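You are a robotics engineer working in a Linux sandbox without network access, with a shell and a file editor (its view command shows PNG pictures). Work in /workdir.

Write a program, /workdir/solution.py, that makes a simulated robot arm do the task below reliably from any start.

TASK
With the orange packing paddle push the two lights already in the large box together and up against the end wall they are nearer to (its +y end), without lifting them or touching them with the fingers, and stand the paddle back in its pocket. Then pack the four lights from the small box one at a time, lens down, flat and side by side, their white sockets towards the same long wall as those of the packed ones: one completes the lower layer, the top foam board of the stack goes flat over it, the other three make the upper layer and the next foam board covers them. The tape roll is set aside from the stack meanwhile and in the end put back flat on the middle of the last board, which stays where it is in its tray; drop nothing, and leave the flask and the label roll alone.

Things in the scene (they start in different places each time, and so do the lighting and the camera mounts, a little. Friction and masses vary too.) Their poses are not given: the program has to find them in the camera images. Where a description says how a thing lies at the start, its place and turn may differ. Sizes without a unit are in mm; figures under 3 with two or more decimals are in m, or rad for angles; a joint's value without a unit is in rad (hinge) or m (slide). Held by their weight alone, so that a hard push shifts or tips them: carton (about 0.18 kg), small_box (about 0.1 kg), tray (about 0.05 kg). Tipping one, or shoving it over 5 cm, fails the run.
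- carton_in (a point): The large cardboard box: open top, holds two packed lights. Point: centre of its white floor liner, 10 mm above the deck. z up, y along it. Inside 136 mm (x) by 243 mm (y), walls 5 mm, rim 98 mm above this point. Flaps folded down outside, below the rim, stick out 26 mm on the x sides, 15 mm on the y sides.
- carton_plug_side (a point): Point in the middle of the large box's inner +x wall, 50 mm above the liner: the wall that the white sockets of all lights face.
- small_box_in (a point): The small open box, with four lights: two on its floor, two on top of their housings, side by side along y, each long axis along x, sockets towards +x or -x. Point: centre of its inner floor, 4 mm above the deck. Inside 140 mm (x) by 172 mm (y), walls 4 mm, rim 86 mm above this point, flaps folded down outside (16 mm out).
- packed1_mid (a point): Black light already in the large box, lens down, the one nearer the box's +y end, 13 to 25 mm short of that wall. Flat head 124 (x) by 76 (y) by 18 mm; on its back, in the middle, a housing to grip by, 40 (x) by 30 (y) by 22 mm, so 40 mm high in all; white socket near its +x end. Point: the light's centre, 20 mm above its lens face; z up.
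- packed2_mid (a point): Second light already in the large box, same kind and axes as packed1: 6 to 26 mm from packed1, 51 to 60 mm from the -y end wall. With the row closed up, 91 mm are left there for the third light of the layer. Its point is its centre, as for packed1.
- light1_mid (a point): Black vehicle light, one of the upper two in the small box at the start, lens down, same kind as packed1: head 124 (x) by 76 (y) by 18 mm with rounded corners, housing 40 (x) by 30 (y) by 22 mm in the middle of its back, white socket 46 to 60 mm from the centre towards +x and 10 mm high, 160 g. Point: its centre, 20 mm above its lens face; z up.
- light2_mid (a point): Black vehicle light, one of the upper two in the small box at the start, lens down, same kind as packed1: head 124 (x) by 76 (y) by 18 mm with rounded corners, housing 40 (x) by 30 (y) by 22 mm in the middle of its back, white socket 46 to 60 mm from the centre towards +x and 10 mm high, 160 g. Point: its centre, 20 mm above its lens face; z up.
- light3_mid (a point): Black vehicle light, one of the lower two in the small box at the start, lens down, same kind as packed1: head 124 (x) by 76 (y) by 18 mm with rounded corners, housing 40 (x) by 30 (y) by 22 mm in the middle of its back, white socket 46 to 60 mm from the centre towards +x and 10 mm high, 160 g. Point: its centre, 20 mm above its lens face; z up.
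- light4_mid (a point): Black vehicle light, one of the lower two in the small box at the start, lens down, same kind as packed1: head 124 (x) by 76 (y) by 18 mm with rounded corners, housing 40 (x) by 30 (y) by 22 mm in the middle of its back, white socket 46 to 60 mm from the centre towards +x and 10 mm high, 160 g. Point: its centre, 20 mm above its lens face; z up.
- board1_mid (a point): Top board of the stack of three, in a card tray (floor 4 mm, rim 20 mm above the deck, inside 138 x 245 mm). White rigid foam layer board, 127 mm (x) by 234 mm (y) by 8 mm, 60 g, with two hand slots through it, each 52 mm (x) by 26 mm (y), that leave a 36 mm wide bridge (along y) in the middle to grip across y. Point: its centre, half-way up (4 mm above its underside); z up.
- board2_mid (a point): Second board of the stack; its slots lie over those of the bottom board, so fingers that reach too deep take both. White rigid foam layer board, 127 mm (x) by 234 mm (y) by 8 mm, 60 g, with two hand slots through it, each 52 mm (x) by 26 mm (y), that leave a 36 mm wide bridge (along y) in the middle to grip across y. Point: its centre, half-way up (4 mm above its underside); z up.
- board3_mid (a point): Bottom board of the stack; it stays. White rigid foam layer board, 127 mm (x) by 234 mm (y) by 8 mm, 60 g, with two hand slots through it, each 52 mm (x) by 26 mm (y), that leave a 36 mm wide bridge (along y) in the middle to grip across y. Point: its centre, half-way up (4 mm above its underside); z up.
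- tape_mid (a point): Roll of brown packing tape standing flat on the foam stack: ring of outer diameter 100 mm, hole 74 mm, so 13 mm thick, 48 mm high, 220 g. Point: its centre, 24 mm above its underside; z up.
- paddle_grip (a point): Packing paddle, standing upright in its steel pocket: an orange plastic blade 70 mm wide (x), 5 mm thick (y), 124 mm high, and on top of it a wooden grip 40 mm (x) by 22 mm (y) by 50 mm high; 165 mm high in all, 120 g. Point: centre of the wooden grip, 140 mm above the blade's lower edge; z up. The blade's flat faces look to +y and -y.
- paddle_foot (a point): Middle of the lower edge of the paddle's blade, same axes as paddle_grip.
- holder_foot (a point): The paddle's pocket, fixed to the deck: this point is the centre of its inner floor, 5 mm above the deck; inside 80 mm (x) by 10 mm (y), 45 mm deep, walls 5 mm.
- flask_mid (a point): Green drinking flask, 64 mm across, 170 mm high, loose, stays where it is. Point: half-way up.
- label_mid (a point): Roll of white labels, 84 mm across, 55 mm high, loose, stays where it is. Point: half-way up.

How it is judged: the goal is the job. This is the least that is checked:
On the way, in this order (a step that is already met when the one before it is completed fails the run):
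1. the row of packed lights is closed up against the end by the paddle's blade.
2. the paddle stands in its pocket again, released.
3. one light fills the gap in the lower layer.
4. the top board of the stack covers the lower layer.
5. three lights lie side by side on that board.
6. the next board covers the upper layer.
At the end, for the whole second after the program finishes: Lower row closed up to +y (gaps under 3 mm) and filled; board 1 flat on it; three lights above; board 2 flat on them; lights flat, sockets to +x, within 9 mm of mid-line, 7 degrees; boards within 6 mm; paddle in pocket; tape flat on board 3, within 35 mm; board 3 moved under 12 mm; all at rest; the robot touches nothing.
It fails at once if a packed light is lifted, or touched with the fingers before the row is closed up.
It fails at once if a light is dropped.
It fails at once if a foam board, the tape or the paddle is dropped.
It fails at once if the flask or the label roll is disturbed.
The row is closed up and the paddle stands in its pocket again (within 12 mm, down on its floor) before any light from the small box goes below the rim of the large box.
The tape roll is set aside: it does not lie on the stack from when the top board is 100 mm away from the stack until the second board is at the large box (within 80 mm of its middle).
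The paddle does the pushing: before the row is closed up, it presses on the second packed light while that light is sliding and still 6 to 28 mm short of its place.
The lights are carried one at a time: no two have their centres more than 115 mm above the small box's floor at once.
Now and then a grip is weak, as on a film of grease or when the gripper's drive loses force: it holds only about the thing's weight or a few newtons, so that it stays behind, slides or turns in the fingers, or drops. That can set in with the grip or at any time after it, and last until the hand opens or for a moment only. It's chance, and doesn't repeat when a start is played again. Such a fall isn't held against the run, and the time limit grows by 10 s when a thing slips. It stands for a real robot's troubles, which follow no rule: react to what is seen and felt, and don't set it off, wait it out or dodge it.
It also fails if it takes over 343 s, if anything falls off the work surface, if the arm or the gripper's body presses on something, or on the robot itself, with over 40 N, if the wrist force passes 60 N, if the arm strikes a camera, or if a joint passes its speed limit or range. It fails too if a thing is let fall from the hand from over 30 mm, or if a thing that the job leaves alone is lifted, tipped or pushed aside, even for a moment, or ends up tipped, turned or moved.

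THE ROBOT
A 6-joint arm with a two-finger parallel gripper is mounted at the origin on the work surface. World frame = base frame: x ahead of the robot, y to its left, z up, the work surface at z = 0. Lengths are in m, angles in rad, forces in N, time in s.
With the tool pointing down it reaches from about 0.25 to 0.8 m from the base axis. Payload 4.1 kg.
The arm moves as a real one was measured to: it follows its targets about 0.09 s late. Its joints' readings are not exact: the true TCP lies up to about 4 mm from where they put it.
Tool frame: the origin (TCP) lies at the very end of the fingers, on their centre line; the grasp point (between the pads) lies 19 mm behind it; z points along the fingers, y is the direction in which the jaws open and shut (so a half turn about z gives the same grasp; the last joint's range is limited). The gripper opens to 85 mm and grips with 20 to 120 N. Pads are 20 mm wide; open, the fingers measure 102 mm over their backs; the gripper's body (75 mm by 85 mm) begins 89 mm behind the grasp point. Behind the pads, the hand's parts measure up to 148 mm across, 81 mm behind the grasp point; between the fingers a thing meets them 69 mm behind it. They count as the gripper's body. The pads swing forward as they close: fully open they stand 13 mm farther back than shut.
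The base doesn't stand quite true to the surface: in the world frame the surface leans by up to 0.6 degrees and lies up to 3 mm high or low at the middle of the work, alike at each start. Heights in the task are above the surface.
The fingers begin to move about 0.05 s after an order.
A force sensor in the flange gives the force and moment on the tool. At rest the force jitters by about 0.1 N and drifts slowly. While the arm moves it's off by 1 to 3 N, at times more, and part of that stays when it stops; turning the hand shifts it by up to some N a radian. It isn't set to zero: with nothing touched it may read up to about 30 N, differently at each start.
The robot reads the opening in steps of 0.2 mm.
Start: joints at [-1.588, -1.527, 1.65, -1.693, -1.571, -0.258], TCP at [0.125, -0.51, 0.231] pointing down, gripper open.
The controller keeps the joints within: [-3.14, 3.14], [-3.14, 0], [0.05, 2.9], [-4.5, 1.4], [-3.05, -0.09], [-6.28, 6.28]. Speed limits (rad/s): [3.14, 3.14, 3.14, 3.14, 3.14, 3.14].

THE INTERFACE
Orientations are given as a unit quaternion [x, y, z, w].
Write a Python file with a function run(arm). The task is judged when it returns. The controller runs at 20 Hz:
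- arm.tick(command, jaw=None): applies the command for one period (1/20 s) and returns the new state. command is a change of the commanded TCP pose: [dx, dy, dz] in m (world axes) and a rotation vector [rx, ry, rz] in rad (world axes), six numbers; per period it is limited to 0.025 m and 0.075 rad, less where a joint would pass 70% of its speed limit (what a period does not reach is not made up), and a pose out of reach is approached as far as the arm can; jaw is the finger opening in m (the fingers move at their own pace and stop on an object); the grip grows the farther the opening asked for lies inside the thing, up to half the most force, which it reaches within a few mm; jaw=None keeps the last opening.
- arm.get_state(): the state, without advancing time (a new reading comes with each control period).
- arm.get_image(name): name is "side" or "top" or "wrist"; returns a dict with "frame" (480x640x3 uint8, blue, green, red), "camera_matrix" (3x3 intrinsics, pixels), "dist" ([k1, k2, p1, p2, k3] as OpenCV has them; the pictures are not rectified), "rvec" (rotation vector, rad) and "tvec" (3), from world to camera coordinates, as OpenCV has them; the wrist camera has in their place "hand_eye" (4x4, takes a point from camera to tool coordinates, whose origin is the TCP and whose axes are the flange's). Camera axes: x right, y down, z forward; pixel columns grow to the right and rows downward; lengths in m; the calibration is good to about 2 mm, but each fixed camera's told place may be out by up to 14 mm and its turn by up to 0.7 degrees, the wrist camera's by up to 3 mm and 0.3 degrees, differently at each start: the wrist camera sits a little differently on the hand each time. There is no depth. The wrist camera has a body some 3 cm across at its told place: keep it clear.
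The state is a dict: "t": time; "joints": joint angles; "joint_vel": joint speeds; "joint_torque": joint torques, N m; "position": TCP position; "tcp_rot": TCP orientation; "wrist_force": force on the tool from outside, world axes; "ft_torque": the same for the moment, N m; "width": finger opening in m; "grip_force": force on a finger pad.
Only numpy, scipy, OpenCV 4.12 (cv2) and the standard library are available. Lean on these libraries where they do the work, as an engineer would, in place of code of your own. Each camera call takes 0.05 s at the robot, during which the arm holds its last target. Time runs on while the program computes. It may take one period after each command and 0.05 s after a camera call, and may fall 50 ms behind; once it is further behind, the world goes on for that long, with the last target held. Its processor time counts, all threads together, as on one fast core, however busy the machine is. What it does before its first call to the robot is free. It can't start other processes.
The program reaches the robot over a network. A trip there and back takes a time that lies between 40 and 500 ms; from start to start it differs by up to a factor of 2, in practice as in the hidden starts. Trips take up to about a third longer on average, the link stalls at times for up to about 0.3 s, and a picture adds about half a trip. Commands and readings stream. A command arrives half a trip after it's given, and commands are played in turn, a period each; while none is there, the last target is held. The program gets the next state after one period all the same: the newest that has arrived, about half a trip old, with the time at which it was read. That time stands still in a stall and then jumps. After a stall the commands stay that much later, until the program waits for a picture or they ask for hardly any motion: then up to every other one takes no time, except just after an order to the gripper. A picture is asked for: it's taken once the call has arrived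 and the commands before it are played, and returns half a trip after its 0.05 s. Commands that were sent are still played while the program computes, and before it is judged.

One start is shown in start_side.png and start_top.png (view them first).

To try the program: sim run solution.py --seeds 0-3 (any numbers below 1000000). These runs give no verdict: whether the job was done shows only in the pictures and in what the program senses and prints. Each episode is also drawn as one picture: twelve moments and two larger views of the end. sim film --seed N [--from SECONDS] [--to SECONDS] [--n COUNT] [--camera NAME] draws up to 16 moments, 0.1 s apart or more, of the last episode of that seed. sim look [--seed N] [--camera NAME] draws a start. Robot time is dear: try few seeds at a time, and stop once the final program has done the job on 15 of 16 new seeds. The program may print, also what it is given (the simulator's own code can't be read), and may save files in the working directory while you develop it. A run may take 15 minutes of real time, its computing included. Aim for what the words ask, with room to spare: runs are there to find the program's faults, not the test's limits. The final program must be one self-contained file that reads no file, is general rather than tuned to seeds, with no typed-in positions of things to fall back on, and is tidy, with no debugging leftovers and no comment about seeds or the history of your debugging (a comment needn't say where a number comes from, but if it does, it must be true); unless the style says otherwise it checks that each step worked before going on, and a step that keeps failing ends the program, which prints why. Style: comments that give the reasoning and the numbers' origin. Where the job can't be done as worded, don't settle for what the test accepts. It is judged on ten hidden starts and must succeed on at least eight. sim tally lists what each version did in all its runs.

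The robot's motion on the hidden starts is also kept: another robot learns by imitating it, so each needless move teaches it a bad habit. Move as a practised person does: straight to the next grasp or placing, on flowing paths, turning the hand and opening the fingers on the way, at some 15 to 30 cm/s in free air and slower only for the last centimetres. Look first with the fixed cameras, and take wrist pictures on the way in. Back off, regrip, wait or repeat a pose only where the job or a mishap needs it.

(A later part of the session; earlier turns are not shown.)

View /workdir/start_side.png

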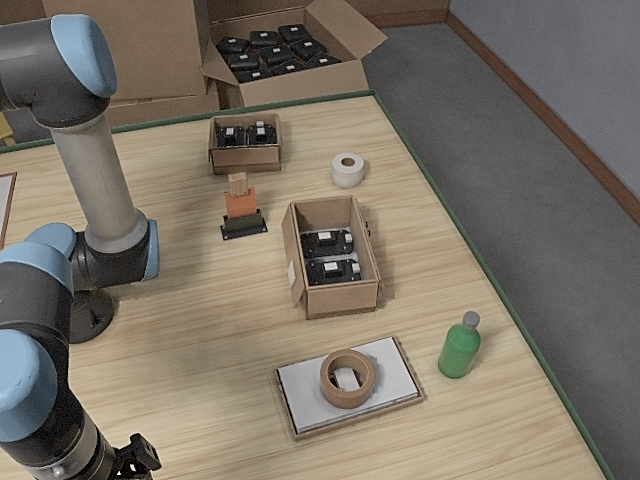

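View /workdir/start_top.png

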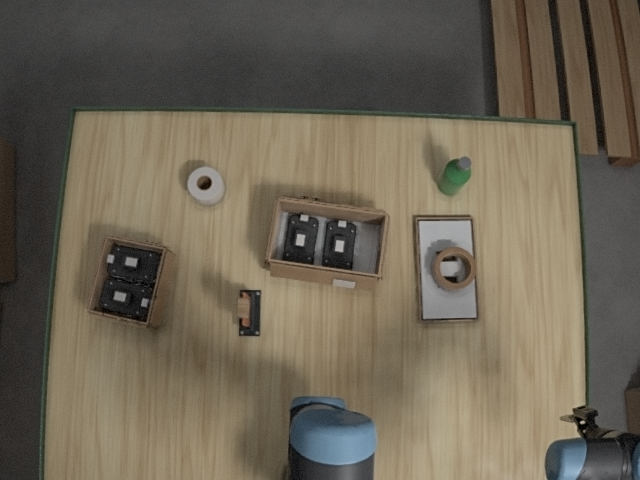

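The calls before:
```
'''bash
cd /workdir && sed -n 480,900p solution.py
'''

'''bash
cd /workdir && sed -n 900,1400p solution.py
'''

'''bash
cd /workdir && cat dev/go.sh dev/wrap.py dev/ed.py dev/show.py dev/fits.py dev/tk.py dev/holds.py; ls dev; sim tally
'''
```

```text

class Grasp:
    """The tool's pose in the thing's axes; the thing's width there, the opening on the way in
    and the squeeze that gives 20 to 30 N (measured), in mm; and a cost if it is a makeshift."""

    def __init__(self, tool, width, opening, light_squeeze, cost=0.0):
        self.tool, self.width, self.opening, self.light_squeeze, self.cost = tool, width, opening, light_squeeze, cost


def pitched(point, yaw, pitch, depth):
    """The tool turned about its jaw axis through a point, with the TCP depth mm beyond it."""
    return point @ pose(yaw=yaw) @ FLIP @ rigid([0, 0, 0], [0, pitch * DEG, 0]) @ shift(z=depth)


class Kind:
    """What is known about one kind of thing."""
    name, size, model = None, None, None
    good_fit = 0.6          # a share of edge points that only a true fit reaches
    flat = 2.5              # degrees; a smaller tilt is taken for an error of the fit

    def hulls(self):
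        """Convex bodies around it, a little enlarged."""
        x, y, z = np.add(self.size, (5, 5, 0))
        return [corners((-x / 2, x / 2), (-y / 2, y / 2), (0, z))]

    def points(self):
        x, y = (np.linspace(-side / 2, side / 2, 2 + side // 25) for side in self.size[:2])
        return corners(x, y, (0,))

    def edges(self, view, T):
        return view.visible(self.model, T)

    def refine(self, view, T):
        for _ in range(2):
            T, quality = view.fit(self.edges(view, T), T, FREE)
        return T, quality


class Light(Kind):
    name, size, model, good_fit = "light", (124, 76, 40), LIGHT, 0.7

    def grasps(self, askew):
        # Across the housing's 40 mm, so that the hand is narrow towards the boxes' end walls.
        return [Grasp(pitched(shift(z=32), yaw * DEG, pitch, 9 - abs(pitch) / 8), 40, 58 if askew else 54, 1.5, abs(pitch))
                for yaw in (90, -90) for pitch in ((0, 12, -12, 24, -24, 36, -36) if askew else (0,))]

    def find_near(self, view, T):
        found = find_lights(view, T, (90, 80), FIRST_SIGHT)
        return found[0] if found else None

    def find_fallen(self, view, centre):
        for label in find_labels(view, at_height(centre, 70 * MM), (420, 420), 6):
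            # The label lies somewhere on its line of sight: make that the pivot's z axis.
            sight = (view.camera - label)[:3, 3] / norm((view.camera - label)[:3, 3])
            pivot = rigid(label[:3, 3] + 20 * MM * sight, np.cross([0, 0, 1], sight)) @ pose(yaw=yaw_of(label))
            for end in (np.eye(4), HALF_TURN):
                T = pose(*pivot[:3, 3], yaw_of(label)) @ end @ inv(LABEL)
                yield from view.hunt(LIGHT, T, pivot, (3, 3, 70, 45, 45, 20), (3, 2, 1.3, 1), 1000)[:3]


class Board(Kind):
    name, size, model = "board", (127, 234, 8), BOARD

    def grasps(self, askew):
        # On the bridge the fingertips stand 1 mm behind the TCP: they reach 5 mm into the 8 mm.
        return [Grasp(pitched(shift(z=2), yaw, 0, 0), 36, 54, 2.0) for yaw in (0, np.pi)]

    def find_near(self, view, T):
        T, quality = view.locate(BOARD, T, FIRST_SIGHT, 10, 3)
        return T if quality > self.good_fit else None

    def find_fallen(self, view, centre):
        model = np.vstack([rectangle((127, 234), 8, GREY, 1, 16), rectangle((127, 234), 8, WARM, -1, 20), SLOTS[::2]])
        for z in (25, 85):
            T = at_height(centre, z * MM)
            yield from view.hunt(model, T, T, (110, 110, 35, 30, 30, 90), (14, 10, 7, 5, 3, 2, 1.3))


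class Tape(Kind):
    name, size, model, good_fit, flat = "tape", (100, 100, 48), TAPE, 0.55, 7

    def hulls(self):
        return [np.vstack([circle(105, z, GREY, 0, 16)[:, :3] for z in (0, 48)])]

    def points(self):
        return circle(100, 0, GREY, 0, 12)[:, :3]

    def grasps(self, askew):
        # The roll is wider than the hand opens, so its wall is pinched, anywhere around.
        return [Grasp(pitched(pose(yaw=around * DEG) @ shift(0, 43.5, 20), yaw, 0, 0), 14, 38, 3.1)
                for around in range(0, 360, 15) for yaw in (0, np.pi)]

    def find_near(self, view, T):
        T, quality = view.locate(TAPE, view.search(view.visible(TAPE, T), T, 20), SEEN_BEFORE, 4)
        return T if quality > self.good_fit else None

    def find_fallen(self, view, centre):
        model = np.vstack([circle(100, 48, RED, 1, 36), circle(74, 48, GREY, 0, 24), circle(74, 48, RED, 0, 24)])
        T = at_height(centre, 15 * MM)
        return view.hunt(model, T, T @ shift(z=48), (130, 130, 22, 20, 20, 0), (10, 7, 5, 3, 2, 1.3))


class Paddle(Kind):
    name, size, good_fit = "paddle", (70, 22, 165), 0.5
    BLADE, GRIP = ((-35, -2.5, 0), (35, 2.5, 124)), ((-20, -11, 115), (20, 11, 165))

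    def hulls(self):
        return [corners((-37, 37), (-5, 5), (0, 124)), corners((-22, 22), (-13, 13), (115, 165))]

    def points(self):
        return np.vstack([corners((-35, 0, 35), (0,), (0, 40, 80, 120)), corners((-20, 20), (-11, 11), (165,))])

    def edges(self, view, T):
        eye = offset(T, view.camera)
        beside_grip = 1 - cv2.dilate(view.outline(apply(T, corners(*zip(*self.GRIP)))), disc(5))
        return np.vstack([view.visible(block_edges(*self.BLADE, eye, 6), T, beside_grip),
                          block_edges(*self.GRIP, eye, 6)])

    def stands_in(self, view, pocket, carton):
        """Whether the orange near the pocket is where an upright blade, leaning a little, would be."""
        orange = (cv2.blur(view.maps[RED], (3, 3)) > view.orange()) & view.clear
        upright = view.outline(apply(pocket, corners((-45, 45), (-20, 20), (40, 130))))
        around = view.outline(apply(pocket, corners((-140, 140), (-140, 140), (0,))))
        around &= 1 - view.outline(apply(carton, corners((-99, 99), (-142, 142), (-10, 98))))     # red in deep shade
        return np.sum(orange & upright) > max(15, 1.5 * np.sum(orange & around & (1 - upright)))

    def grasps(self, askew):
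        # The pads lie on the grip's broad faces, which bear the push. A paddle that has fallen
        # over is taken at a slant, so that the hand need not lie flat to stand it up again.
        usual = [Grasp(pitched(shift(z=140), yaw, 0, 28), 22, 56, 0.7) for yaw in (0, np.pi)]
        return usual + [Grasp(pitched(shift(z=140), yaw * DEG, pitch, depth), width, width + 30, 1.4, 40 - depth)
                        for yaw, width in ((0, 22), (180, 22), (90, 40), (-90, 40))
                        for pitch in (-60, -45, -25, 25, 45, 60) for depth in (14, 2) if askew]

    def refine(self, view, T):
        # Its edges may be light or dark, so wood grain could pass for them: ask for orange too.
        T, quality = super().refine(view, T)
        uv = view.project(apply(T, corners((-28, 28), (0,), (70, 90, 110, 123))))
        red = cv2.remap(view.maps[RED], np.float32(uv[None]), None, cv2.INTER_LINEAR)[0]
        return T, quality * (red.max() > view.orange())

    def find_fallen(self, view, centre):
        # A paddle lying on a broad face, outlined by its colour; y along it from the blade's middle.
        lying = rigid([0, -62 * MM, 0], [-np.pi / 2, 0, 0])
        outline = np.vstack([rectangle((70, 120), 0, RED, 1, 8, (0, -2)), rectangle((40, 50), 11, GREY, 0, 8, (0, 78))])
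        (_, _, red, clear), to_world = view.plan(at_height(centre, 30 * MM), (500, 500), 3)
        for blade, _, _ in blobs(cv2.morphologyEx((red > view.orange()) & clear, cv2.MORPH_OPEN, disc(5)), to_world)[:2]:
            for yaw in (np.pi / 2, -np.pi / 2):
                T = view.slide(blade, 50 * MM) @ pose(yaw=yaw)
                for found in view.hunt(outline, T, T, (35, 35, 50, 65, 40, 60), (8, 5, 3, 2, 1.3)):
                    yield found @ lying


A_LIGHT, A_BOARD, A_TAPE, A_PADDLE = Light(), Board(), Tape(), Paddle()


# ---------------------------------------------------------------------------------------
# The scene

# The part of the deck ahead of the base that the arm can reach.
DECK, DECK_SIZE = pose(0.53, 0), (700, 1300)


def deck_colours(top):
    """A plan of the deck in cells of 2.5 mm: what is white (bright and, unlike wood and
    cardboard, not warm in colour), and how much redder than the wood each cell is."""
    (grey, warm, red, clear), to_world = top.plan(DECK @ shift(z=28), DECK_SIZE, 2.5)
    white = (cv2.blur(warm, (3, 3)) < 0.55 * np.median(warm)) & (grey > 0.6 * np.median(grey)) & clear
    return white, (red - np.median(red)) * clear, to_world


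class Scene:
    """Where everything is: from the top camera at first, then from the wrist camera."""

    def __init__(self, top):
        # Each thing found is blocked out of the picture, so that it cannot pass for the next.
        self.find_boxes(top)
        top.block(apply(self.carton, corners((-105, 105), (-142, 142), (0, 98))))
        top.block(apply(self.small_box, corners((-85, 85), (-100, 100), (0, 86))))
        self.find_stack(top)
        top.block(apply(self.stack, corners((-73, 73), (-127, 127), (0, 24))))
        top.block(apply(self.tape, A_TAPE.hulls()[0]))
        self.find_bystanders(top)
        top.block(apply(self.flask, corners((-45, 45), (-45, 45), (0, 170))))
        top.block(apply(self.roll, corners((-50, 50), (-50, 50), (0, 55))))
        self.find_pocket(top)

    def find_boxes(self, top):
        # The lights in sight stand at 10 mm (carton) or 44 mm (small box): search in between.
        lights = find_lights(top, DECK @ shift(z=27), DECK_SIZE, ON_DECK)[:4]
        if len(lights) < 4:
            raise Failure("the top camera does not show four lights")
        lights.sort(key=lambda T, first=lights[0]: norm(offset(first, T)))
        pairs = []
        for pair in (lights[:2], lights[2:]):
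            pair.sort(key=lambda T, first=pair[0]: -offset(first, T)[1])
            # Beyond the second light the carton shows its white liner, the small box cardboard.
            apart = offset(*pair)[1]
            (_, warm, _, _), _ = top.plan(pair[0] @ shift(10, apart + 65 * np.sign(apart), -15), (80, 24), 3)
            pairs.append((np.median(warm), pair))
        (_, packed), (_, upper) = sorted(pairs, key=lambda pair: pair[0])
        self.packed = [top.slide(T, 10 * MM) for T in packed]
        # The first packed light is 19 +- 6 mm short of the end wall.
        self.carton, _ = top.locate(carton_in_colour(0), self.packed[0] @ shift(y=-64.5), ON_DECK, 7, 4)
        a, b = (top.slide(T, 44 * MM) for T in upper)
        self.small_box = pose(*(a[:2, 3] + b[:2, 3]) / 2, 4 * MM, yaw_of(a))
        self.loose = [a, b, a @ shift(z=-40), b @ shift(z=-40)]
        self.floor = 0              # the height of the white floor in the carton, mm

    def find_stack(self, top):
        white, _, to_world = deck_colours(top)
        # The tape can cut the board's white face in two: the second mask joins it again.
        options = [(T, -abs(length - 234) - abs(width - 127))
                   for mask in (white, cv2.morphologyEx(white, cv2.MORPH_CLOSE, disc(13)))
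                   for T, length, width in blobs(mask, to_world)]
        if not options or best(options)[1] < -40:
            raise Failure("the top camera does not show the stack of boards")
        board, _ = top.fit(BOARD, best(options)[0] @ pose(z=-8 * MM, yaw=np.pi / 2), ON_DECK)
        self.stack = level(board) @ shift(z=-16)            # its bottom board
        self.tape = top.search(top.visible(TAPE, board), self.stack @ shift(z=24), 50)

    def find_bystanders(self, top):
        white, red, to_world = deck_colours(top)
        # Opening removes the deck's thin green border.
        green = blobs(cv2.morphologyEx((red < -60).astype(np.uint8), cv2.MORPH_OPEN, disc(11)), to_world)
        rolls = [top.locate(ROLL, at_height(top.slide(T, 55 * MM), 0), ON_DECK, 20)
                 for T, length, width in blobs(white, to_world) if width > 55 and length < 120]
        if not green or not rolls:
            raise Failure("the top camera does not show the flask and the label roll")
        self.flask = at_height(top.slide(green[0][0], 90 * MM), 0)
        self.roll, _ = best(rolls)

    def find_pocket(self, top):
        # The pocket is where the paddle's orange and the dark steel lie together.
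        (grey, _, red, clear), to_world = top.plan(DECK @ shift(z=5), DECK_SIZE, 2.5)
        dark = np.maximum(0.65 * np.median(grey) - grey, 0) * clear
        orange = np.maximum(red - np.median(red) - 15, 0) * clear
        both = cv2.GaussianBlur(orange, (0, 0), 7) * cv2.GaussianBlur(dark, (0, 0), 7)
        near = pose(*to_world @ [*cv2.minMaxLoc(both)[3], 1])
        self.pocket, quality = top.locate(POCKET, top.search(top.visible(POCKET, near), near, 40, 90), ON_DECK, 8, 9)
        if quality < 0.4:
            raise Failure("the top camera does not show the paddle's pocket")

    def correct(self, error):
        """Moves everything by the top camera's error, once the wrist camera has shown it."""
        move = pose(*error[:2])
        for name in ("carton", "small_box", "stack", "tape", "flask", "roll"):
            setattr(self, name, move @ getattr(self, name))
        self.packed, self.loose = [move @ T for T in self.packed], [move @ T for T in self.loose]

    def deck_height(self, point):
        """The deck leans a little: take its height from the nearest thing measured on it."""
        feet = [self.carton @ shift(z=-10), self.pocket @ shift(z=-5), self.stack @ shift(z=-4)]
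        return min(feet, key=lambda T: norm(T[:2, 3] - point[:2]))[2, 3]

    def clearance(self, points, skip=(), hollow=False):
        """For each point the room to the nearest obstacle, sideways or upwards, in mm. The
        boxes count as solid unless hollow is set."""
        # Pose, half sizes with the flaps, rounding, height, and inner half sizes. The flask
        # and the label roll are known from the top camera only, hence 10 mm larger.
        obstacles = {"carton": (self.carton, (99, 142), 0, 98, (68, 121.5)),
                     "small box": (self.small_box, (90, 106), 0, 88, (70, 86)),
                     "stack": (self.stack, (73, 127), 0, 24, None), "tape": (self.tape, (0, 0), 50, 48, None),
                     "pocket": (self.pocket, (55, 25), 0, 45, None), "paddle": (self.pocket, (40, 22), 0, 165, None),
                     "flask": (self.flask, (0, 0), 42, 175, None), "roll": (self.roll, (0, 0), 52, 60, None)}
        room = np.full(len(points), np.inf)
        for name, (T, half, radius, height, inner) in obstacles.items():
            if name not in skip:
                local = apply(inv(level(T)), points) / MM
                out = np.abs(local[:, :2]) - half
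                beside = norm(np.maximum(out, 0), axis=1) + np.minimum(out.max(axis=1), 0) - radius
                if hollow and inner:
                    beside = np.maximum(beside, (inner - np.abs(local[:, :2])).min(axis=1))
                room = np.minimum(room, np.maximum(beside, local[:, 2] - height))
        return room

    def free_spot(self, near, radius, skip=()):
        """The nearest place on the deck with room for a thing of that radius (mm) and the hand."""
        spots = corners(range(200, 751, 15), range(-540, 541, 15), (0,))
        reach = norm(spots, axis=1)
        # Low things need to be clear of the thing and the fingers, tall ones of the whole hand.
        bad = ((self.clearance(spots, skip) < radius + 35) | (reach < 0.35) | (reach > 0.7)
               | np.any([norm(spots[:, :2] - T[:2, 3], axis=1) < 0.18 for T in (self.flask, self.pocket)], axis=0))
        spot = spots[np.argmin(norm(spots[:, :2] - near[:2, 3], axis=1) + 10 * bad)]
        return pose(*spot[:2], self.deck_height(spot), yaw_of(near))


# ---------------------------------------------------------------------------------------
# Motion. The hand's coordinates are x, y, z, the yaw (not wrapped) and two of tilt.

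PERIOD = 0.05
FREE_SPEED, NEAR_SPEED, TOUCH_SPEED = 0.28, 0.16, 0.025
ACCELERATION = 0.8
# A turn counts as travel at this radius. That gives 1.1 rad/s at most, which with the base's
# turn on top keeps the last joint under the 2.2 rad/s at which the controller cuts commands.
TURN_RADIUS = 0.25
FULL_SQUEEZE = 10       # mm; the links give by up to 6 mm before the full 60 N is reached


def hand_pose(q):
    return rigid(q[:3], [*q[4:], 0]) @ pose(yaw=q[3]) @ FLIP


def coordinates(T, near_yaw):
    axis = np.cross([0, 0, -1], T[:3, 2])
    tilt = axis / max(norm(axis), 1e-9) * np.arctan2(norm(axis), -T[2, 2])
    yaw = yaw_of(rigid([0, 0, 0], -tilt) @ T)
    return np.array([*T[:3, 3], near_yaw + wrap(yaw - near_yaw), *tilt[:2]])


def with_z(q, z):
    return np.r_[q[:2], z, q[3:]]


def drawn_back(q, distance):
    """The hand moved back along its own axis by a distance in mm."""
    return np.r_[apply(hand_pose(q), [0, 0, -distance * MM]), q[3:]]


def curve(*controls):
    """A smooth path from the first control point to the last, cutting the corners between."""
    n = len(controls)
    degree = min(2, n - 1)
    knots = np.r_[np.zeros(degree), np.linspace(0, 1, n - degree + 1), np.ones(degree)]
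    return BSpline(knots, np.array(controls), degree)(np.linspace(0, 1, 30 * (n - 1)))


def schedule(path, speed, take_off, landing):
    """The path's points, one per period, within the limits of speed and acceleration. Near
    its ends the speed is TOUCH_SPEED plus the distance times take_off or landing (1/s)."""
    def resample(at, known, values):
        return np.array([np.interp(at, known, column) for column in values.T]).T

    d = np.diff(path, axis=0)
    along = np.r_[0, np.cumsum(np.maximum(norm(d[:, :3], axis=1), TURN_RADIUS * norm(d[:, 3:], axis=1)) + 1e-9)]
    s = np.linspace(0, along[-1], max(5, int(along[-1] / (1.5 * MM))))
    path, ds = resample(s, along, path), s[1]
    bend = norm(np.diff(path * ([1] * 3 + [TURN_RADIUS] * 3), 2, axis=0), axis=1) / ds ** 2
    v = np.r_[0, np.minimum(speed, np.sqrt(ACCELERATION / (bend + 1e-6))), 0]
    v = np.minimum(v, TOUCH_SPEED + np.minimum(take_off * s, landing * s[::-1]))
    gain = 2 * ACCELERATION * s
    v2 = np.minimum.accumulate(v ** 2 - gain) + gain
    v = np.sqrt(np.maximum(np.minimum.accumulate((v2 + gain)[::-1])[::-1] - gain, 0))
    t = np.r_[0, np.cumsum(2 * ds / (v[1:] + v[:-1] + 1e-9))]
    n = max(1, int(np.ceil(t[-1] / PERIOD)))
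    points = resample(np.arange(n + 3) * t[-1] / n, t, path)
    return (points[:-2] + points[1:-1] + points[2:]) / 3        # averaging takes the jerk out


class Hand:
    """The arm and gripper, the commanded pose, and the wrist camera."""

    def __init__(self, arm):
        self.arm, self.state = arm, arm.get_state()
        self.q = coordinates(self.measured(), 0)
        self.jaw = self.width()
        self.loaded = False
        self.hold = None            # opening and grip force, while the load is watched for slips
        self.mount = np.eye(4)      # correction of the camera's told place

    def measured(self):
        return rigid(self.state["position"], Rotation.from_quat(self.state["tcp_rot"]).as_rotvec())

    def pose(self):
        return hand_pose(self.q)

    def width(self):
        return self.state["width"] / MM

    def grip_force(self):
        return self.state["grip_force"]

    def is_empty(self):
        return self.grip_force() < 1.5 and self.width() < self.jaw + 0.5

    def watch(self):
        self.loaded, self.hold = True, (self.width(), self.grip_force())

    def has_slipped(self):
        """On a sound grip the opening does not change and the force by under 1 N. Both change
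        when the load slides towards the fingertips, because the links then give more."""
        if self.hold is None:
            return self.loaded and self.is_empty()
        return abs(self.width() - self.hold[0]) > 0.3 or abs(self.grip_force() - self.hold[1]) > 2.5

    def step(self, q):
        turn = Rotation.from_matrix(hand_pose(q)[:3, :3] @ self.pose()[:3, :3].T).as_rotvec()
        self.state = self.arm.tick(np.r_[q[:3] - self.q[:3], turn], self.jaw * MM)
        self.q = np.array(q)

    def wait(self, periods):
        for _ in range(periods):
            self.step(self.q)

    def go_back(self, done):
        """Readings come late: returns along the points done to 3 mm before the last reading."""
        done = np.array(done)
        felt = np.argmin(norm(done[:, :3] - self.state["position"], axis=1))
        before = np.flatnonzero(norm(done[:felt + 1, :3] - done[felt, :3], axis=1) > 3 * MM)
        back = done[before[-1] if len(before) else 0]
        steps = int(max(norm((back - self.q)[:3]) / 0.02, norm((back - self.q)[3:]) / 0.05))
        for q in np.linspace(self.q, back, steps + 2)[1:]:
            self.step(q)

    def follow(self, path, speed=FREE_SPEED, take_off=100, landing=100, on_the_way=None):
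        """Runs along a path, calling on_the_way with each point. It stops at a slip or a bump."""
        usual, done = np.array(self.state["wrist_force"]), [self.q]
        for q in schedule(np.vstack([self.q, path]), speed, take_off, landing):
            if on_the_way:
                on_the_way(q)
            velocity = q - self.q
            self.step(q)
            done.append(q)
            # The sensor's offset wanders as the hand turns, so only quick changes count, and
            # not those of the first 2 mm, in which a load leaves its support.
            under_way = norm(self.state["position"] - done[0][:3]) > 2 * MM
            surprise = self.state["wrist_force"] - usual
            usual += surprise * (0.2 if under_way else 1)
            if under_way and norm(surprise) > 10:
                self.go_back(done)
                raise Bump("the hand met something")
```

```text
                raise Bump("the hand met something")
            if self.has_slipped():
                if velocity[2] < -norm(velocity[:2]):       # the fingers might come down on the load
                    self.go_back(done)
                else:
                    for share in (0.75, 0.5, 0.25):
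                        self.step(self.q + share * velocity)
                raise Slip("the grip changed")

    def squeeze(self, width):
        """Closes on a thing of that width. The pads swing forward as the links give, so the hand
        rises a little with the squeeze in order not to press the thing down."""
        while self.jaw > width:
            self.jaw = max(self.jaw - 6, width)
            self.wait(1)
        for squeeze in (2, 4, 6):
            self.step(drawn_back(self.q, 0.2))
            self.jaw = width - squeeze
        self.move_jaw(width - FULL_SQUEEZE)

    def move_jaw(self, opening):
        """Orders an opening in mm and waits until the fingers have reached it or come to rest."""
        before, last, self.jaw = self.width(), self.state, opening
        for _ in range(40):
            self.wait(1)
            if self.state["t"] > last["t"] + 0.03:          # a new reading, also after a stall
                at_rest = (abs(self.state["width"] - last["width"]) < 0.3 * MM
                           and abs(self.grip_force() - last["grip_force"]) < 1.5)
                blocked = self.grip_force() > 3 if opening < before else self.width() > before + 4
                if abs(self.width() - opening) < 0.5 or (at_rest and blocked):
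                    return
                last = self.state

    def picture(self, settle=2):
        """A wrist picture. The arm follows 0.09 s late, so it needs a moment to settle first."""
        self.wait(settle)
        shot = self.arm.get_image("wrist")
        self.state = self.arm.get_state()
        tool = self.measured()
        if norm(tool[:3, 3] - self.q[:3]) > 5 * MM:         # the controller has cut a command short
            self.q = coordinates(tool, self.q[3])
        view = View(shot, tool @ self.mount @ np.array(shot["hand_eye"]))
        for block in hand_blocks(self.width()):
            view.block(apply(tool, block))
        return view

    def calibrate(self):
        """The camera's told place is up to 3 mm out; the pads in its picture show by how much."""
        shot = self.arm.get_image("wrist")
        view, model = View(shot, np.array(shot["hand_eye"])), pads_model(self.width())
        seen, quality = view.fit(model, view.search(model, np.eye(4), 5), (2, 2, 2, 0.15, 0.15, 0.15), pivot=view.camera)
        if quality < 0.5:
            raise Failure("the wrist camera does not show the pads")
        self.mount = inv(seen)


# ---------------------------------------------------------------------------------------
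# Picking, carrying and placing, with the checks and the remedies

TRIES = 5
DROP = 1                # mm; the arm is stiff, so a load is let go this far above its place
RIM = 98                # mm; the carton's rim above its liner


class Handler:
    """Moves one thing at a time to its place."""

    def __init__(self, arm):
        self.hand = Hand(arm)
        shot = arm.get_image("top")
        self.hand.calibrate()
        self.scene = Scene(View(shot, inv(rigid(np.ravel(shot["tvec"]), np.ravel(shot["rvec"])))))
        self.kind = None            # what is being handled
        self.grasp = None           # how
        self.in_hand = None         # its pose in tool axes
        self.rest = None            # where it stands or stood, until the hand has left that place
        self.way_out = None         # the first move away from there, if not straight up

    # -- paths

    def room(self, qs):
        """The least room, in mm, that the hand and its load have at those coordinates."""
        points, skip = hand_points(self.hand.jaw), ()
        if self.hand.loaded:
            points, skip = np.vstack([points, apply(self.in_hand, self.kind.points())]), (self.kind.name,)
        points = np.vstack([apply(hand_pose(q), points) for q in qs])
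        return min(self.scene.clearance(points, skip).min(), points[:, 2].min() / MM)

    def room_at_work(self, tool, opening):
        """The same for the hand alone, inside a box or at the thing."""
        points = apply(tool, hand_points(opening))
        return self.scene.clearance(points, (self.kind.name, "stack"), hollow=True).min()

    def above(self, q, least, gap):
        """q raised by at least least, and until everything is gap away (both mm)."""
        raised = [with_z(q, q[2] + rise * MM) for rise in range(least, 260, 4)]
        return next((q for q in raised if self.room([q]) >= gap), raised[-1])

    def aim(self, tool):
        """Hand coordinates for a tool pose, turning the short way unless that winds the wrist up."""
        q = coordinates(tool, self.hand.q[3])
        q[3] -= 2 * np.pi * np.sign(q[3]) * (abs(q[3]) > 1.45 * np.pi)
        return q

    def aim_load(self, T):
        return self.aim(T @ inv(self.in_hand))

    def load_pose(self):
        return self.hand.pose() @ self.in_hand

    def turn_cost(self, q):
        """Degrees of turning, and a little for leaving the middle of the wrist's range."""
        return (abs(q[3] - self.hand.q[3]) + 0.3 * abs(q[3])) / DEG

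    def better_way_round(self, T):
        """For a load that looks the same after a half turn: that turn or none, to place it at T."""
        return min((np.eye(4), HALF_TURN), key=lambda turn: self.turn_cost(self.aim_load(T @ turn))
                   + 20 * max(0, 15 - self.room_at_work(T @ turn @ inv(self.in_hand), self.grasp.width)))

    def arc(self, goal, sink=5):
        """Up until clear, then in one arc to the goal, no higher than the things on the way
        demand, and coming down on it by at least sink mm."""
        start = self.hand.q
        out = start if self.way_out is None else self.way_out
        leave = self.above(out, 0 if self.rest is None else 14 if self.hand.loaded else 24, 7)
        distance, wanted, options = max(norm((goal - leave)[:2]), MM), min(14, self.room([goal])), []
        for rise, cut in [(rise, cut) for rise in range(0, 200, 15) for cut in (0.16, 0.07)]:
            height = max(leave[2] + min(25 * MM, distance / 3), goal[2] + min(sink * MM, distance / 6)) + rise * MM
            a, b, share = with_z(leave, height), with_z(goal, height), min(cut / distance, 0.45)
            path = curve(leave, a, a + share * (b - a), b - share * (b - a), b, goal)
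            room = self.room(path[16:-8:5])
            options.append((path, min(room, wanted) - 0.03 * rise))
            if room >= wanted:
                break
        self.way_out = None
        return np.vstack([curve(start, out, leave), best(options)[0]])

    def way_down(self, entry, *rest):
        """To the entry, arriving there in line with what follows, and on to the end."""
        start = self.hand.q
        if not rest:
            return curve(start, entry)
        back = entry - rest[0]
        lead = entry + back / max(norm(back[:3]), MM) * max(start[2] - entry[2], 0) / 2
        return np.vstack([curve(start, lead, entry), curve(entry, *rest)])

    # -- with an empty hand

    def choose_grasp(self, T, target):
        """The grasp that has room at T and at the target, if given, with the least turn and tilt."""
        def cost(grasp):
            tools = [place @ grasp.tool for place in (T, target) if place is not None]
            q, room = self.aim(tools[0]), min(self.room_at_work(tool, grasp.opening) for tool in tools)
            over_deck = (apply(tools[0], hand_points(grasp.opening))[:, 2].min() - self.scene.deck_height(q)) / MM
            slant = max(np.arccos(np.clip(-tool[2, 2], -1, 1)) for tool in tools) / DEG
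            return (grasp.cost + 1.5 * slant + 0.2 * self.turn_cost(q) + 40 * norm((q - self.hand.q)[:2])
                    + 0.5 * max(20 - room, 0) + 10 * max(3 - room, 0) + 30 * max(1 - over_deck, 0))

        return min(self.kind.grasps(tilt_of(T) > 1), key=cost)

    def fly(self, goal, opening):
        """Goes to the goal, opening the fingers on the way, and takes a picture."""
        hand, start = self.hand, self.hand.q

        def open_fingers(q):
            if norm((q - start)[:2]) > 15 * MM:
                hand.jaw = opening

        hand.follow(self.arc(goal), on_the_way=open_fingers)
        self.rest = None
        if abs(hand.width() - opening) > 1:
            hand.move_jaw(opening)
        return hand.picture()

    def pick(self, T):
        q = self.aim(T @ self.grasp.tool)
        # The hand is in line with the thing before the fingertips pass its top.
        depth = self.kind.size[2] - self.grasp.tool[2, 3] / MM
        self.hand.follow(self.way_down(drawn_back(q, max(depth + 8, 25)), q), NEAR_SPEED, landing=4)
        self.close(T)

    def close(self, T):
        hand, grasp = self.hand, self.grasp
        for _ in range(TRIES):
            hand.squeeze(grasp.width)
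            self.rest, self.in_hand = T, inv(hand.pose()) @ T
            if hand.is_empty() or not -9 < hand.width() - grasp.width < 2:
                raise Mishap(f"the fingers closed to {hand.width():.0f} mm, not on the {self.kind.name}")
            if hand.grip_force() > 40:
                return hand.watch()
            print(f"the grip on the {self.kind.name} is weak: gripping again")
            hand.move_jaw(grasp.width + 6)
        raise Failure("the gripper does not grip")

    # -- with a load

    def inspect(self, felt=False):
        """Takes a picture and measures the load in the hand, where it can slide along the pads
        and turn about the jaw axis, but do little else."""
        hand, kind = self.hand, self.kind
        view = hand.picture()
        if hand.is_empty() or hand.width() < self.grasp.width - FULL_SQUEEZE + 1:
            raise Mishap(f"the {kind.name} has fallen out of the fingers")
        doubt, tool = felt or hand.has_slipped() or self.grasp.cost > 0, hand.measured()
        expected, sigma = tool @ self.in_hand, (3, 0.7, 3, 0.7, 4, 0.7)
        fits = [view.fit(kind.edges(view, expected), expected, sigma if doubt else (2, 0.7, 0.7, 0.7, 2, 0.7), pivot=tool)]
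        if doubt or fits[0][1] < kind.good_fit + 0.1:
            half = -apply(self.in_hand, np.vstack(kind.hulls()))[:, 2].min() / MM / 2      # of what the pads cover
            slid = tool @ shift(z=half) @ self.in_hand
            for T in view.hunt(kind.edges(view, expected), slid, tool, (12, 0, abs(half) + 4, 0, 35, 0), (3, 2, 1.3, 0.8), 800):
                fits.append(view.fit(kind.edges(view, T), T, sigma, pivot=tool))
        seen, quality = best(fits)
        moved, turned = norm(offset(expected, seen)), angle_between(expected, seen)
        # Unless something was felt, small differences are more likely errors of the fit.
        if quality > kind.good_fit and (doubt or moved > 4 or turned > 3):
            print(f"the {kind.name} has moved {moved:.0f} mm and turned {turned:.0f} degrees in the fingers")
            self.in_hand = inv(tool) @ seen
        hand.watch()
        for hull in kind.hulls():
            view.block(apply(tool @ self.in_hand, hull))
        return view

    def easing(self, end):
        """Eases the grip 30 mm before the end of a path. A load that then meets something slides
        in the fingers at about 45 N; the arm could not stop in time to keep under its 60 N."""
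        hand, eased = self.hand, self.grasp.width - self.grasp.light_squeeze

        def ease(q):
            if hand.jaw < eased and norm((q - end)[:3]) < 30 * MM:
                hand.hold, hand.jaw = None, eased

        return ease

    def lower(self, path, speed=NEAR_SPEED):
        self.hand.follow(path, speed, 8, 2.5, self.easing(path[-1]))

    def let_go(self, margin):
        self.hand.loaded, self.hand.hold = False, None
        self.hand.move_jaw(self.grasp.width + margin)

    def release(self, margin=10):
        """Opens the fingers by margin mm and returns a picture of the thing where it was left."""
        self.rest = self.load_pose() @ shift(z=-DROP)
        self.let_go(margin)
        self.way_out = drawn_back(self.hand.q, 25) if tilt_of(self.hand.pose()) > 5 else None
        return self.hand.picture(0)

    def regrip(self):
        """Stands the load back where it was lifted from and takes a fresh grip. The fingers
        open only a little, so that it cannot fall over."""
        hand, q = self.hand, self.aim_load(self.rest @ shift(z=DROP))
        print(f"the {self.kind.name} slipped on lifting: setting it back to grip it again")
        hand.hold = None
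        if hand.q[2] > q[2] + MM:
            self.lower(self.way_down(with_z(q, hand.q[2] - 0.25 * (hand.q[2] - q[2])), q))
        self.let_go(6)
        hand.follow([self.aim(self.rest @ self.grasp.tool)], NEAR_SPEED, landing=2.5)
        self.close(self.rest)

    def after_trouble(self, trouble):
        """Looks at the load after a slip or a bump on the way, and sees to it."""
        hand = self.hand
        if isinstance(trouble, Bump):
            print(f"the {self.kind.name} met something: lifting it to look again")
            hand.hold = None
            hand.follow([with_z(hand.q, hand.q[2] + 15 * MM)])
        view = self.inspect(felt=True)
        sound = hand.grip_force() > 40 and norm(offset(inv(self.grasp.tool), self.in_hand)) < 3
        if (not sound and self.rest is not None and tilt_of(self.rest) < 3
                and norm(offset(self.rest, self.load_pose())[:2]) < 15):
            self.regrip()
        return view

    def carry(self, goal, ease):
        """Takes the load to the goal pose and returns a picture taken there."""
        for _ in range(2 * TRIES):
            q = self.aim_load(goal)
            try:
                self.hand.follow(self.arc(q), take_off=8, on_the_way=self.easing(q) if ease else None)
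            except (Slip, Bump) as trouble:
                self.after_trouble(trouble)
            else:
                self.rest = None
                return self.inspect()
        raise Failure(f"the {self.kind.name} keeps slipping or meeting things")

    def put(self, hover, route, push=None):
        """Carries the load to the hover pose and lowers it along the poses that route makes of
        the picture taken there. The first of them is where it must be in line with its place.
        push, if given, runs that path with the grip kept firm."""
        hand, view = self.hand, self.carry(hover, not push)
        for _ in range(TRIES):
            qs = [self.aim_load(T) for T in route(view)]
            if self.kind is A_LIGHT and self.room_at_work(hand_pose(qs[-1]), self.grasp.width + 10) < 2:
                self.set_down()
                raise Mishap("the light sat too much askew in the fingers to go into the carton")
            try:
                return (push or self.lower)(self.way_down(*[q for q in qs[:-1] if q[2] < hand.q[2]], qs[-1]))
            except (Slip, Bump) as trouble:
                view = self.after_trouble(trouble)
                if isinstance(trouble, Bump):
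                    view = self.carry(hover, not push)
        raise Failure(f"the {self.kind.name} does not go into its place")

    def put_in_the_open(self, T):
        """Where there is room to spare the load goes down in one movement, without a picture."""
        try:
            self.lower(np.vstack([self.arc(self.aim_load(T @ shift(z=25)), 20), self.aim_load(T @ shift(z=DROP))]), FREE_SPEED)
        except (Slip, Bump) as trouble:
            self.after_trouble(trouble)
            self.put(T @ shift(z=30), lambda view: [T @ shift(z=15), T @ shift(z=DROP)])

    def set_down(self):
        self.put_in_the_open(self.scene.free_spot(self.load_pose(), 75))
        self.release()

    # -- looking again

    def settled(self, T):
        """A fit with its errors of tilt and height taken out, where the thing plainly lies flat."""
        if tilt_of(T) > self.kind.flat or T is self.scene.pocket:
            return T
        if self.kind is not A_TAPE:
            return level(T)
        # A ring shows its range poorly, but there are few things it can lie on.
        stack = self.scene.stack[2, 3]
        z = min((self.scene.deck_height(T[:3, 3]), stack + 8 * MM, stack + 24 * MM), key=lambda z: abs(z - T[2, 3]))
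        return pose(*T[:2, 3], z if abs(z - T[2, 3]) < 6 * MM else T[2, 3], yaw_of(T))

    def fits_near(self, view, T):
        """Good fits of the thing at T or, failing that, within about 15 mm and 15 degrees."""
        kind, pocket = self.kind, self.scene.pocket
        if kind is A_PADDLE and norm(offset(pocket, T)) < 15 and tilt_of(T) < 12:
            return [(pocket, 1.0)] if kind.stands_in(view, pocket, self.scene.carton) else []
        fits = [kind.refine(view, T)]
        if fits[0][1] < kind.good_fit + 0.1 and len(kind.edges(view, T)) > 20:
            fits += [kind.refine(view, G) for G in view.hunt(kind.edges(view, T), T, T, (15, 15, 8, 15, 15, 15), (4, 3, 2, 1.3, 1))]
        return [fit for fit in fits if fit[1] > kind.good_fit]

    def see_again(self, view, T):
        fits = self.fits_near(view, T)
        if not fits:
            raise Mishap(f"the {self.kind.name} is not where it should be")
        return self.settled(best(fits)[0])

    def track_carton(self, view, reach=0, sigma=SEEN_BEFORE):
        scene, T = self.scene, self.scene.carton
        model = carton_in_colour(scene.floor)
        if reach:
            T = view.search(view.visible(model, T), T, reach, 4)
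            T = view.search(view.visible(model, T), T, np.minimum(reach, 3), 1)
        T, quality = view.fit(view.visible(CARTON, T), T, sigma, (4, 3, 2))
        if quality > 0.6:
            scene.carton = T
        return quality > 0.6

    def find_again(self, likely, others):
        """Looks from above for a thing that has been lost: at the likely poses, then all
        around the hand. others are things of its kind that must not be taken for it."""
        hand, kind = self.hand, self.kind
        if hand.loaded and not hand.is_empty():
            hand.hold = None
            likely = [self.load_pose(), *likely]
        self.let_go(12)
        centre = level(hand.measured())
        likely = [T for T in (self.rest, *likely) if T is not None and norm(offset(centre, T)[:2]) < 150]
        self.rest = centre

        def new(fits):
            return [(T, quality + T[2, 3]) for T, quality in fits if quality > kind.good_fit and not any(
                norm(offset(K, T)[:2]) < 20 and abs(offset(K, T)[2]) < 4.5 + 8 * (kind is A_LIGHT) and tilt_of(T) < 6 for K in others)]

        for height, turn in ((0.21, 0), (0.30, np.pi / 2)):
            view = self.fly(np.r_[centre[:2, 3], max(height, hand.q[2]), hand.q[3] - turn * np.sign(hand.q[3]), 0, 0], 80)
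            if norm(offset(self.scene.carton, centre)[:2]) < 150:
                self.track_carton(view, 12)
            fits = new(fit for T in likely for fit in self.fits_near(view, T))
            if not fits or best(fits)[1] < 0.85:
                for K in others if kind is A_BOARD else ():
                    for uv in view.project(apply(K, kind.model[:, :3])).round().astype(int):
                        cv2.circle(view.clear, uv, 4, 0, -1)
                fits += new(kind.refine(view, T) for T in kind.find_fallen(view, centre))
            if fits:
                return self.settled(best(fits)[0])
        raise Failure(f"the {kind.name} is lost, or lies in a way in which it cannot be gripped")

    # -- one thing, from start to finish

    def handle(self, kind, T, see, deliver, is_done, target=None, others=()):
        """Takes the thing from about T, measured by see(view, T), and has deliver() put it in
        its place and return the picture of it there, until is_done(pose) is true."""
        self.kind, origin = kind, T
        for attempt in range(TRIES):
            try:
                self.grasp = self.choose_grasp(T, target)
                hover = self.above(drawn_back(self.aim(T @ self.grasp.tool), 45), 25, 25)
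                view, expected = self.fly(hover, self.grasp.opening), T
                T = self.see_again(view, T) if attempt and T is not self.scene.pocket else see(view, T)
                if T is None:
                    raise Mishap(f"the {kind.name} is not where it should be")
                if angle_between(expected, T) > 120:
                    self.grasp.tool = HALF_TURN @ self.grasp.tool
                self.pick(T)
                T = self.see_again(deliver(), self.rest)
            except Mishap as mishap:
                print(mishap)
                T = self.find_again([origin] if target is None else [origin, target], others)
                print(f"found the {kind.name} at {np.round(T[:3, 3], 3)}, tilted {tilt_of(T):.0f} degrees")
            if is_done(T):
                return T
        raise Failure(f"the {kind.name} is not in its place after {TRIES} tries")


# ---------------------------------------------------------------------------------------
# The job. Places in the carton are in mm from the middle of its liner.

END_WALL = 121.5
PITCH = 76              # a light's width
ROW = END_WALL - PITCH * np.array([0.5, 1.5, 2.5])      # the middles of the lights in a closed row
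BLADE_LIFT = 7          # the blade passes over the liner and still meets the 18 mm high head


class Job(Handler):
    def __init__(self, arm):
        super().__init__(arm)
        self.pocket_seen = self.carton_seen = self.row_closed = False
        self.boards_packed = []

    def in_carton(self, x, y, z):
        return level(self.scene.carton @ shift(x, y, z))

    def lies_at(self, T, place, limits, period=2 * np.pi):
        """Whether the thing lies flat at that place in the carton, to within limits (mm)."""
        error = offset(self.in_carton(*place), T)
        turn = wrap(yaw_of(T) - yaw_of(self.scene.carton), period) / DEG
        print(f"{self.kind.name}: {np.round(error, 1)} mm and {turn:.1f} degrees from its place, tilt {tilt_of(T):.1f}")
        return np.all(np.abs(error) < limits) and abs(turn) < 4 and tilt_of(T) < 1

    # -- the paddle

    def see_pocket(self, view, _):
        scene = self.scene
        if not self.pocket_seen:
            guess = view.search(view.visible(POCKET, scene.pocket), scene.pocket, 40, 6)
            view.block(apply(guess, A_PADDLE.hulls()[1]))
            pocket, quality = view.locate(POCKET, guess, FIRST_SIGHT, 6, 2)
            if quality < 0.5:
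                raise Failure("the wrist camera does not show the paddle's pocket")
            scene.correct(pocket[:3, 3] - scene.pocket[:3, 3])
            scene.pocket, self.pocket_seen = level(pocket), True
        return scene.pocket

    def see_row(self, view):
        """Measures the carton and the packed lights and returns the two gaps."""
        scene, before = self.scene, self.scene.carton
        if self.carton_seen:
            self.track_carton(view, (0, 10))        # the push may have slid it along
        elif not self.track_carton(view, 20, FIRST_SIGHT):
            raise Failure("the wrist camera does not show the carton")
        self.carton_seen = True
        inside = view.outline(apply(scene.carton, corners((-68, 68), (-END_WALL, END_WALL), (RIM,))))
        # The lights are where they were, or as far on as the blade has pushed them.
        least, row = offset(scene.carton, self.load_pose())[1] + 2.5 + PITCH / 2, []
        for T in scene.packed[::-1]:
            x, y, _ = offset(before, T)
            T, quality = view.locate(LIGHT, scene.carton @ shift(x, max(y, least)), (5, 5, 0.3, 0.2, 0.2, 3), 12, 6, inside)
            if quality < 0.5:
                raise Failure("the wrist camera does not show the packed lights")
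            least, row = offset(scene.carton, T)[1] + PITCH, [T, *row]
        scene.packed = row
        first, second = (offset(scene.carton, T)[1] for T in row)
        return ROW[0] - first, first - second - PITCH

    def push_row(self):
        scene, hand = self.scene, self.hand
        turn, further = self.better_way_round(self.in_carton(0, -92, BLADE_LIFT)), 1.0

        def blade(y, z):
            return self.in_carton(offset(scene.carton, scene.packed[1])[0], y, z) @ turn

        def route(view):
            self.see_row(view)
            # Down half-way between the end wall and the light, then forward in the same sweep.
            y = (offset(scene.carton, scene.packed[1])[1] - PITCH / 2 - END_WALL) / 2
            return [blade(y, RIM + 4), blade(y, 50), blade(y, BLADE_LIFT), blade(y + 30, BLADE_LIFT), end()]

        def end():
            return blade(ROW[1] - PITCH / 2 - 2.5 + further, BLADE_LIFT)

        def push(path):
            hand.follow(path, NEAR_SPEED, landing=1.3)

        self.put(blade(-92, RIM + 18), route, push)
        for _ in range(TRIES):
            gaps = self.see_row(self.inspect())
            print(f"gaps in the row: {gaps[0]:.1f} and {gaps[1]:.1f} mm")
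            if max(gaps) < 1.5:
                self.row_closed = True
                break
            further += sum(gaps)
            hand.hold = None
```

```text
#!/bin/bash
# usage: go.sh SEEDS [source]
cd /workdir
cat solution.py $2 dev/wrap.py > dev/run.py
sim run dev/run.py --seeds $1 > dev/out.txt 2>&1
python3 - <<'P'
import re,os
seed=None
for l in open('dev/out.txt'):
    m=re.match(r'seed (\d+):',l)
    if m: seed=m.group(1)
    m=re.search(r'KEY (\d+)',l)
    if m:
        for e in('pkl','txt'): os.rename('dev/log_%s.%s'%(m.group(1),e),'dev/L%s.%s'%(seed,e))
    elif 'printed' not in l: print(l,end='')
P


import pickle as _pickle, traceback as _tb, builtins as _b
_LOG={'ticks':[],'pics':[],'fits':[],'text':[]}
class _Arm:
    def __init__(s,a): s.a=a
    def tick(s,c,jaw=None):
        st=s.a.tick(c,jaw); _LOG['ticks'].append((np.array(c),jaw,st)); return st
    def get_state(s): return s.a.get_state()
    def get_image(s,n):
        im=s.a.get_image(n); _LOG['pics'].append((n,im,s.a.get_state())); return im
_fit=View.fit
def _f(self,model,T,sigma,*a,**k):
    r=_fit(self,model,T,sigma,*a,**k)
    i=[j for j,p in enumerate(_LOG['pics']) if p[1]['frame'] is self.frame][0]
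    _LOG['fits'].append((i,self.camera,model,T,r[0],r[1])); return r
View.fit=_f
_ins=Handler.inspect
_run=run
def run(arm):
    global print
    A=_Arm(arm)
    def print(*a):
        t='%6.1f #%d '%(arm.get_state()['t'],len(_LOG['pics'])-1)+' '.join(str(x) for x in a); _LOG['text'].append(t)
    try: _run(A)
    except Exception: print(_tb.format_exc())
    finally:
        key='%.0f'%(abs(_LOG['pics'][0][1]['tvec'][0])*1e6)
        _b.print('KEY',key)
        _pickle.dump(_LOG,open('dev/log_%s.pkl'%key,'wb'))
        open('dev/log_%s.txt'%key,'w').write('\n'.join(_LOG['text'])+'\n')
s=open('/workdir/solution.py').read()
def rep(a,b):
    global s
    assert s.count(a)==1,(s.count(a),a)
    s=s.replace(a,b)
def between(a,b,new):
    global s
    assert s.count(a)==1,(s.count(a),a)
    i=s.index(a); j=s.index(b,i); s=s[:i]+new+s[j:]
def save(): open('/workdir/solution.py','w').write(s)
import sys,pickle
exec(open('solution.py').read())
def show(seed,idx,k=1.0,box=None,over=True):
    L=pickle.load(open(f'dev/L{seed}.pkl','rb')); out=[]
    for i in idx:
        n,im,st=L['pics'][i]; f=cv2.resize(im['frame'],None,fx=k,fy=k,interpolation=cv2.INTER_CUBIC)
        for j,cam,m,T0,T,q in L['fits']:
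            if j==i and over and len(m):
                v=View(im,cam); _,_,s,d=v.measure(m,T,2)
                for p,ok in zip(v.project(apply(T,m[:,:3])),(s>2.5)&(abs(d)<1)): cv2.circle(f,tuple(np.round((p+.5)*k-.5).astype(int)),1,(0,255,0) if ok else (0,0,255),-1)
        if box: f=f[int(box[1]*k):int(box[3]*k),int(box[0]*k):int(box[2]*k)].copy()
        cv2.putText(f,f'{seed} #{i} {st["t"]:.1f}',(5,18),0,.6,(255,255,0),2); out.append(f)
    return out
def save(out,c):
    while len(out)%c: out.append(out[0]*0)
    cv2.imwrite('dev/m.png',np.vstack([np.hstack(out[r:r+c]) for r in range(0,len(out),c)]))
if __name__=='__main__':
    a=sys.argv; out=[]
    for sd in a[1].split(','): out+=show(sd,eval(a[2]),float(a[3]),eval(a[5]) if len(a)>5 else None,len(a)<7)
    save(out,int(a[4]))
import sys,pickle
exec(open('solution.py').read())
np.set_printoptions(precision=1,suppress=True,linewidth=200)
def name(m):
    z=m[:,2]*1e3
    if abs(m[:,1]).max()>.11 and z.max()>90: return 'carton'
    if z.max()>110: return 'paddle'
    if abs(z.max()-8)<.1: return 'board'
    if abs(z.max()-48)<.1: return 'tape'
    if z.max()<0: return 'pocket'
    return 'light'
for sd in sys.argv[1].split(','):
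    L=pickle.load(open(f'dev/L{sd}.pkl','rb'))
    for i,cam,m,T0,T,q in L['fits']:
        if i>1 and len(m) and (len(sys.argv)<3 or name(m) in sys.argv[2]):
            d=inv(T0)@T; print(sd,'#%d'%i,name(m),len(m),d[:3,3]*1e3,cv2.Rodrigues(d[:3,:3])[0].ravel()/DEG,'%.2f'%q,T[:3,3]*1e3)
import pickle,numpy as np,sys
from scipy.spatial.transform import Rotation as R
np.set_printoptions(precision=1,suppress=True,linewidth=200)
L=pickle.load(open(f'dev/L{sys.argv[1]}.pkl','rb'))
for c,j,s in L['ticks'][::int(sys.argv[4]) if len(sys.argv)>4 else 1]:
    if float(sys.argv[2])<s['t']<float(sys.argv[3]):
        M=R.from_quat(s['tcp_rot']).as_matrix()
        print('%.2f'%s['t'],s['position']*1e3,'%.0f'%np.degrees(np.arctan2(M[1,0],M[0,0])),M.T@s['wrist_force'],np.round(M.T@s['ft_torque']*100).astype(int),'j%.1f w%.1f g%.1f'%(j*1e3,s['width']*1e3,s['grip_force']))
import pickle,numpy as np,sys
for sd in sys.argv[1:]:
    L=pickle.load(open(f'dev/L{sd}.pkl','rb')); seg=[]; 
    T=[(j,s) for c,j,s in L['ticks']]; cur=[]
    for j,s in T+[(1,None)]:
        if j is not None and round(j*1e3) in(12,30,26,4) and s: cur.append((j,s))
        else:
            if len(cur)>8:
                k=next((i for i,(j,s) in enumerate(cur) if s['grip_force']>5),0)+2
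                w=np.array([s['width']*1e3 for j,s in cur[k:]]); g=np.array([s['grip_force'] for j,s in cur[k:]])
                if len(w): print(sd,'%.1f'%cur[0][1]['t'],round(cur[0][0]*1e3),'w %.1f %+.1f %+.1f  g %.1f %+.1f %+.1f'%(w[0],w.min()-w[0],w.max()-w[0],g[0],g.min()-g[0],g.max()-g[0]))
            cur=[]
L0.pkl
L0.txt
L1.pkl
L1.txt
L2.pkl
L2.txt
L3.pkl
L3.txt
L4.pkl
L4.txt
L5.pkl
L5.txt
L6.pkl
L6.txt
a.py
b.py
c1.py
c2.py
c3.py
c4.py
c5.py
ed.py
exp.py
fits.py
go.sh
holds.py
m.png
m2.png
out.txt
p1.pkl
part1.py
part2.py
part3.py
probe0.py
probe1.py
run.py
s0.pkl
s1.pkl
s10.pkl
s11.pkl
s12.pkl
s13.pkl
s14.pkl
s15.pkl
s2.pkl
s3.pkl
s4.pkl
s5.pkl
s6.pkl
s7.pkl
s8.pkl
s9.pkl
show.py
t1.py
t2.py
t3.py
tk.py
top_0.png
top_1.png
top_10.png
top_11.png
top_2.png
top_3.png
top_4.png
top_5.png
top_6.png
top_7.png
top_8.png
top_9.png
v.py
vis.py
wrap.py
version 1, dev/probe0.py: 1 runs, on seeds 0; peak wrist force 0 N, highest fall 0 mm, largest shift of a thing to be left alone 0 mm
version 2, dev/probe0.py: 16 runs, on seeds 0-15; peak wrist force 0 N, highest fall 0 mm, largest shift of a thing to be left alone 0 mm
version 3, dev/probe1.py: 1 runs, on seeds 0; peak wrist force 2 N, highest fall 0 mm, largest shift of a thing to be left alone 2 mm
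version 4, dev/run.py: 1 runs, on seeds 0; peak wrist force 24 N, highest fall 0 mm, largest shift of a thing to be left alone 1 mm
version 5, dev/run.py: 1 runs, on seeds 0; peak wrist force 5 N, highest fall 0 mm, largest shift of a thing to be left alone 2 mm
version 6, dev/run.py: 1 runs, on seeds 0; peak wrist force 11 N, highest fall 0 mm, largest shift of a thing to be left alone 3 mm
version 7, dev/run.py: 4 runs, on seeds 0-3; peak wrist force 53 N, highest fall 0 mm, largest shift of a thing to be left alone 2 mm
version 8, dev/run.py: 3 runs, on seeds 4-6; peak wrist force 59 N, highest fall 0 mm, largest shift of a thing to be left alone 4 mm
version 9, dev/run.py: 4 runs, on seeds 0-3; peak wrist force 62 N, highest fall 3 mm, largest shift of a thing to be left alone 4 mm
version 10, dev/run.py: 4 runs, on seeds 0-3; peak wrist force 7 N, highest fall 26 mm, largest shift of a thing to be left alone 4 mm
The program as it stands hasn't run.
```

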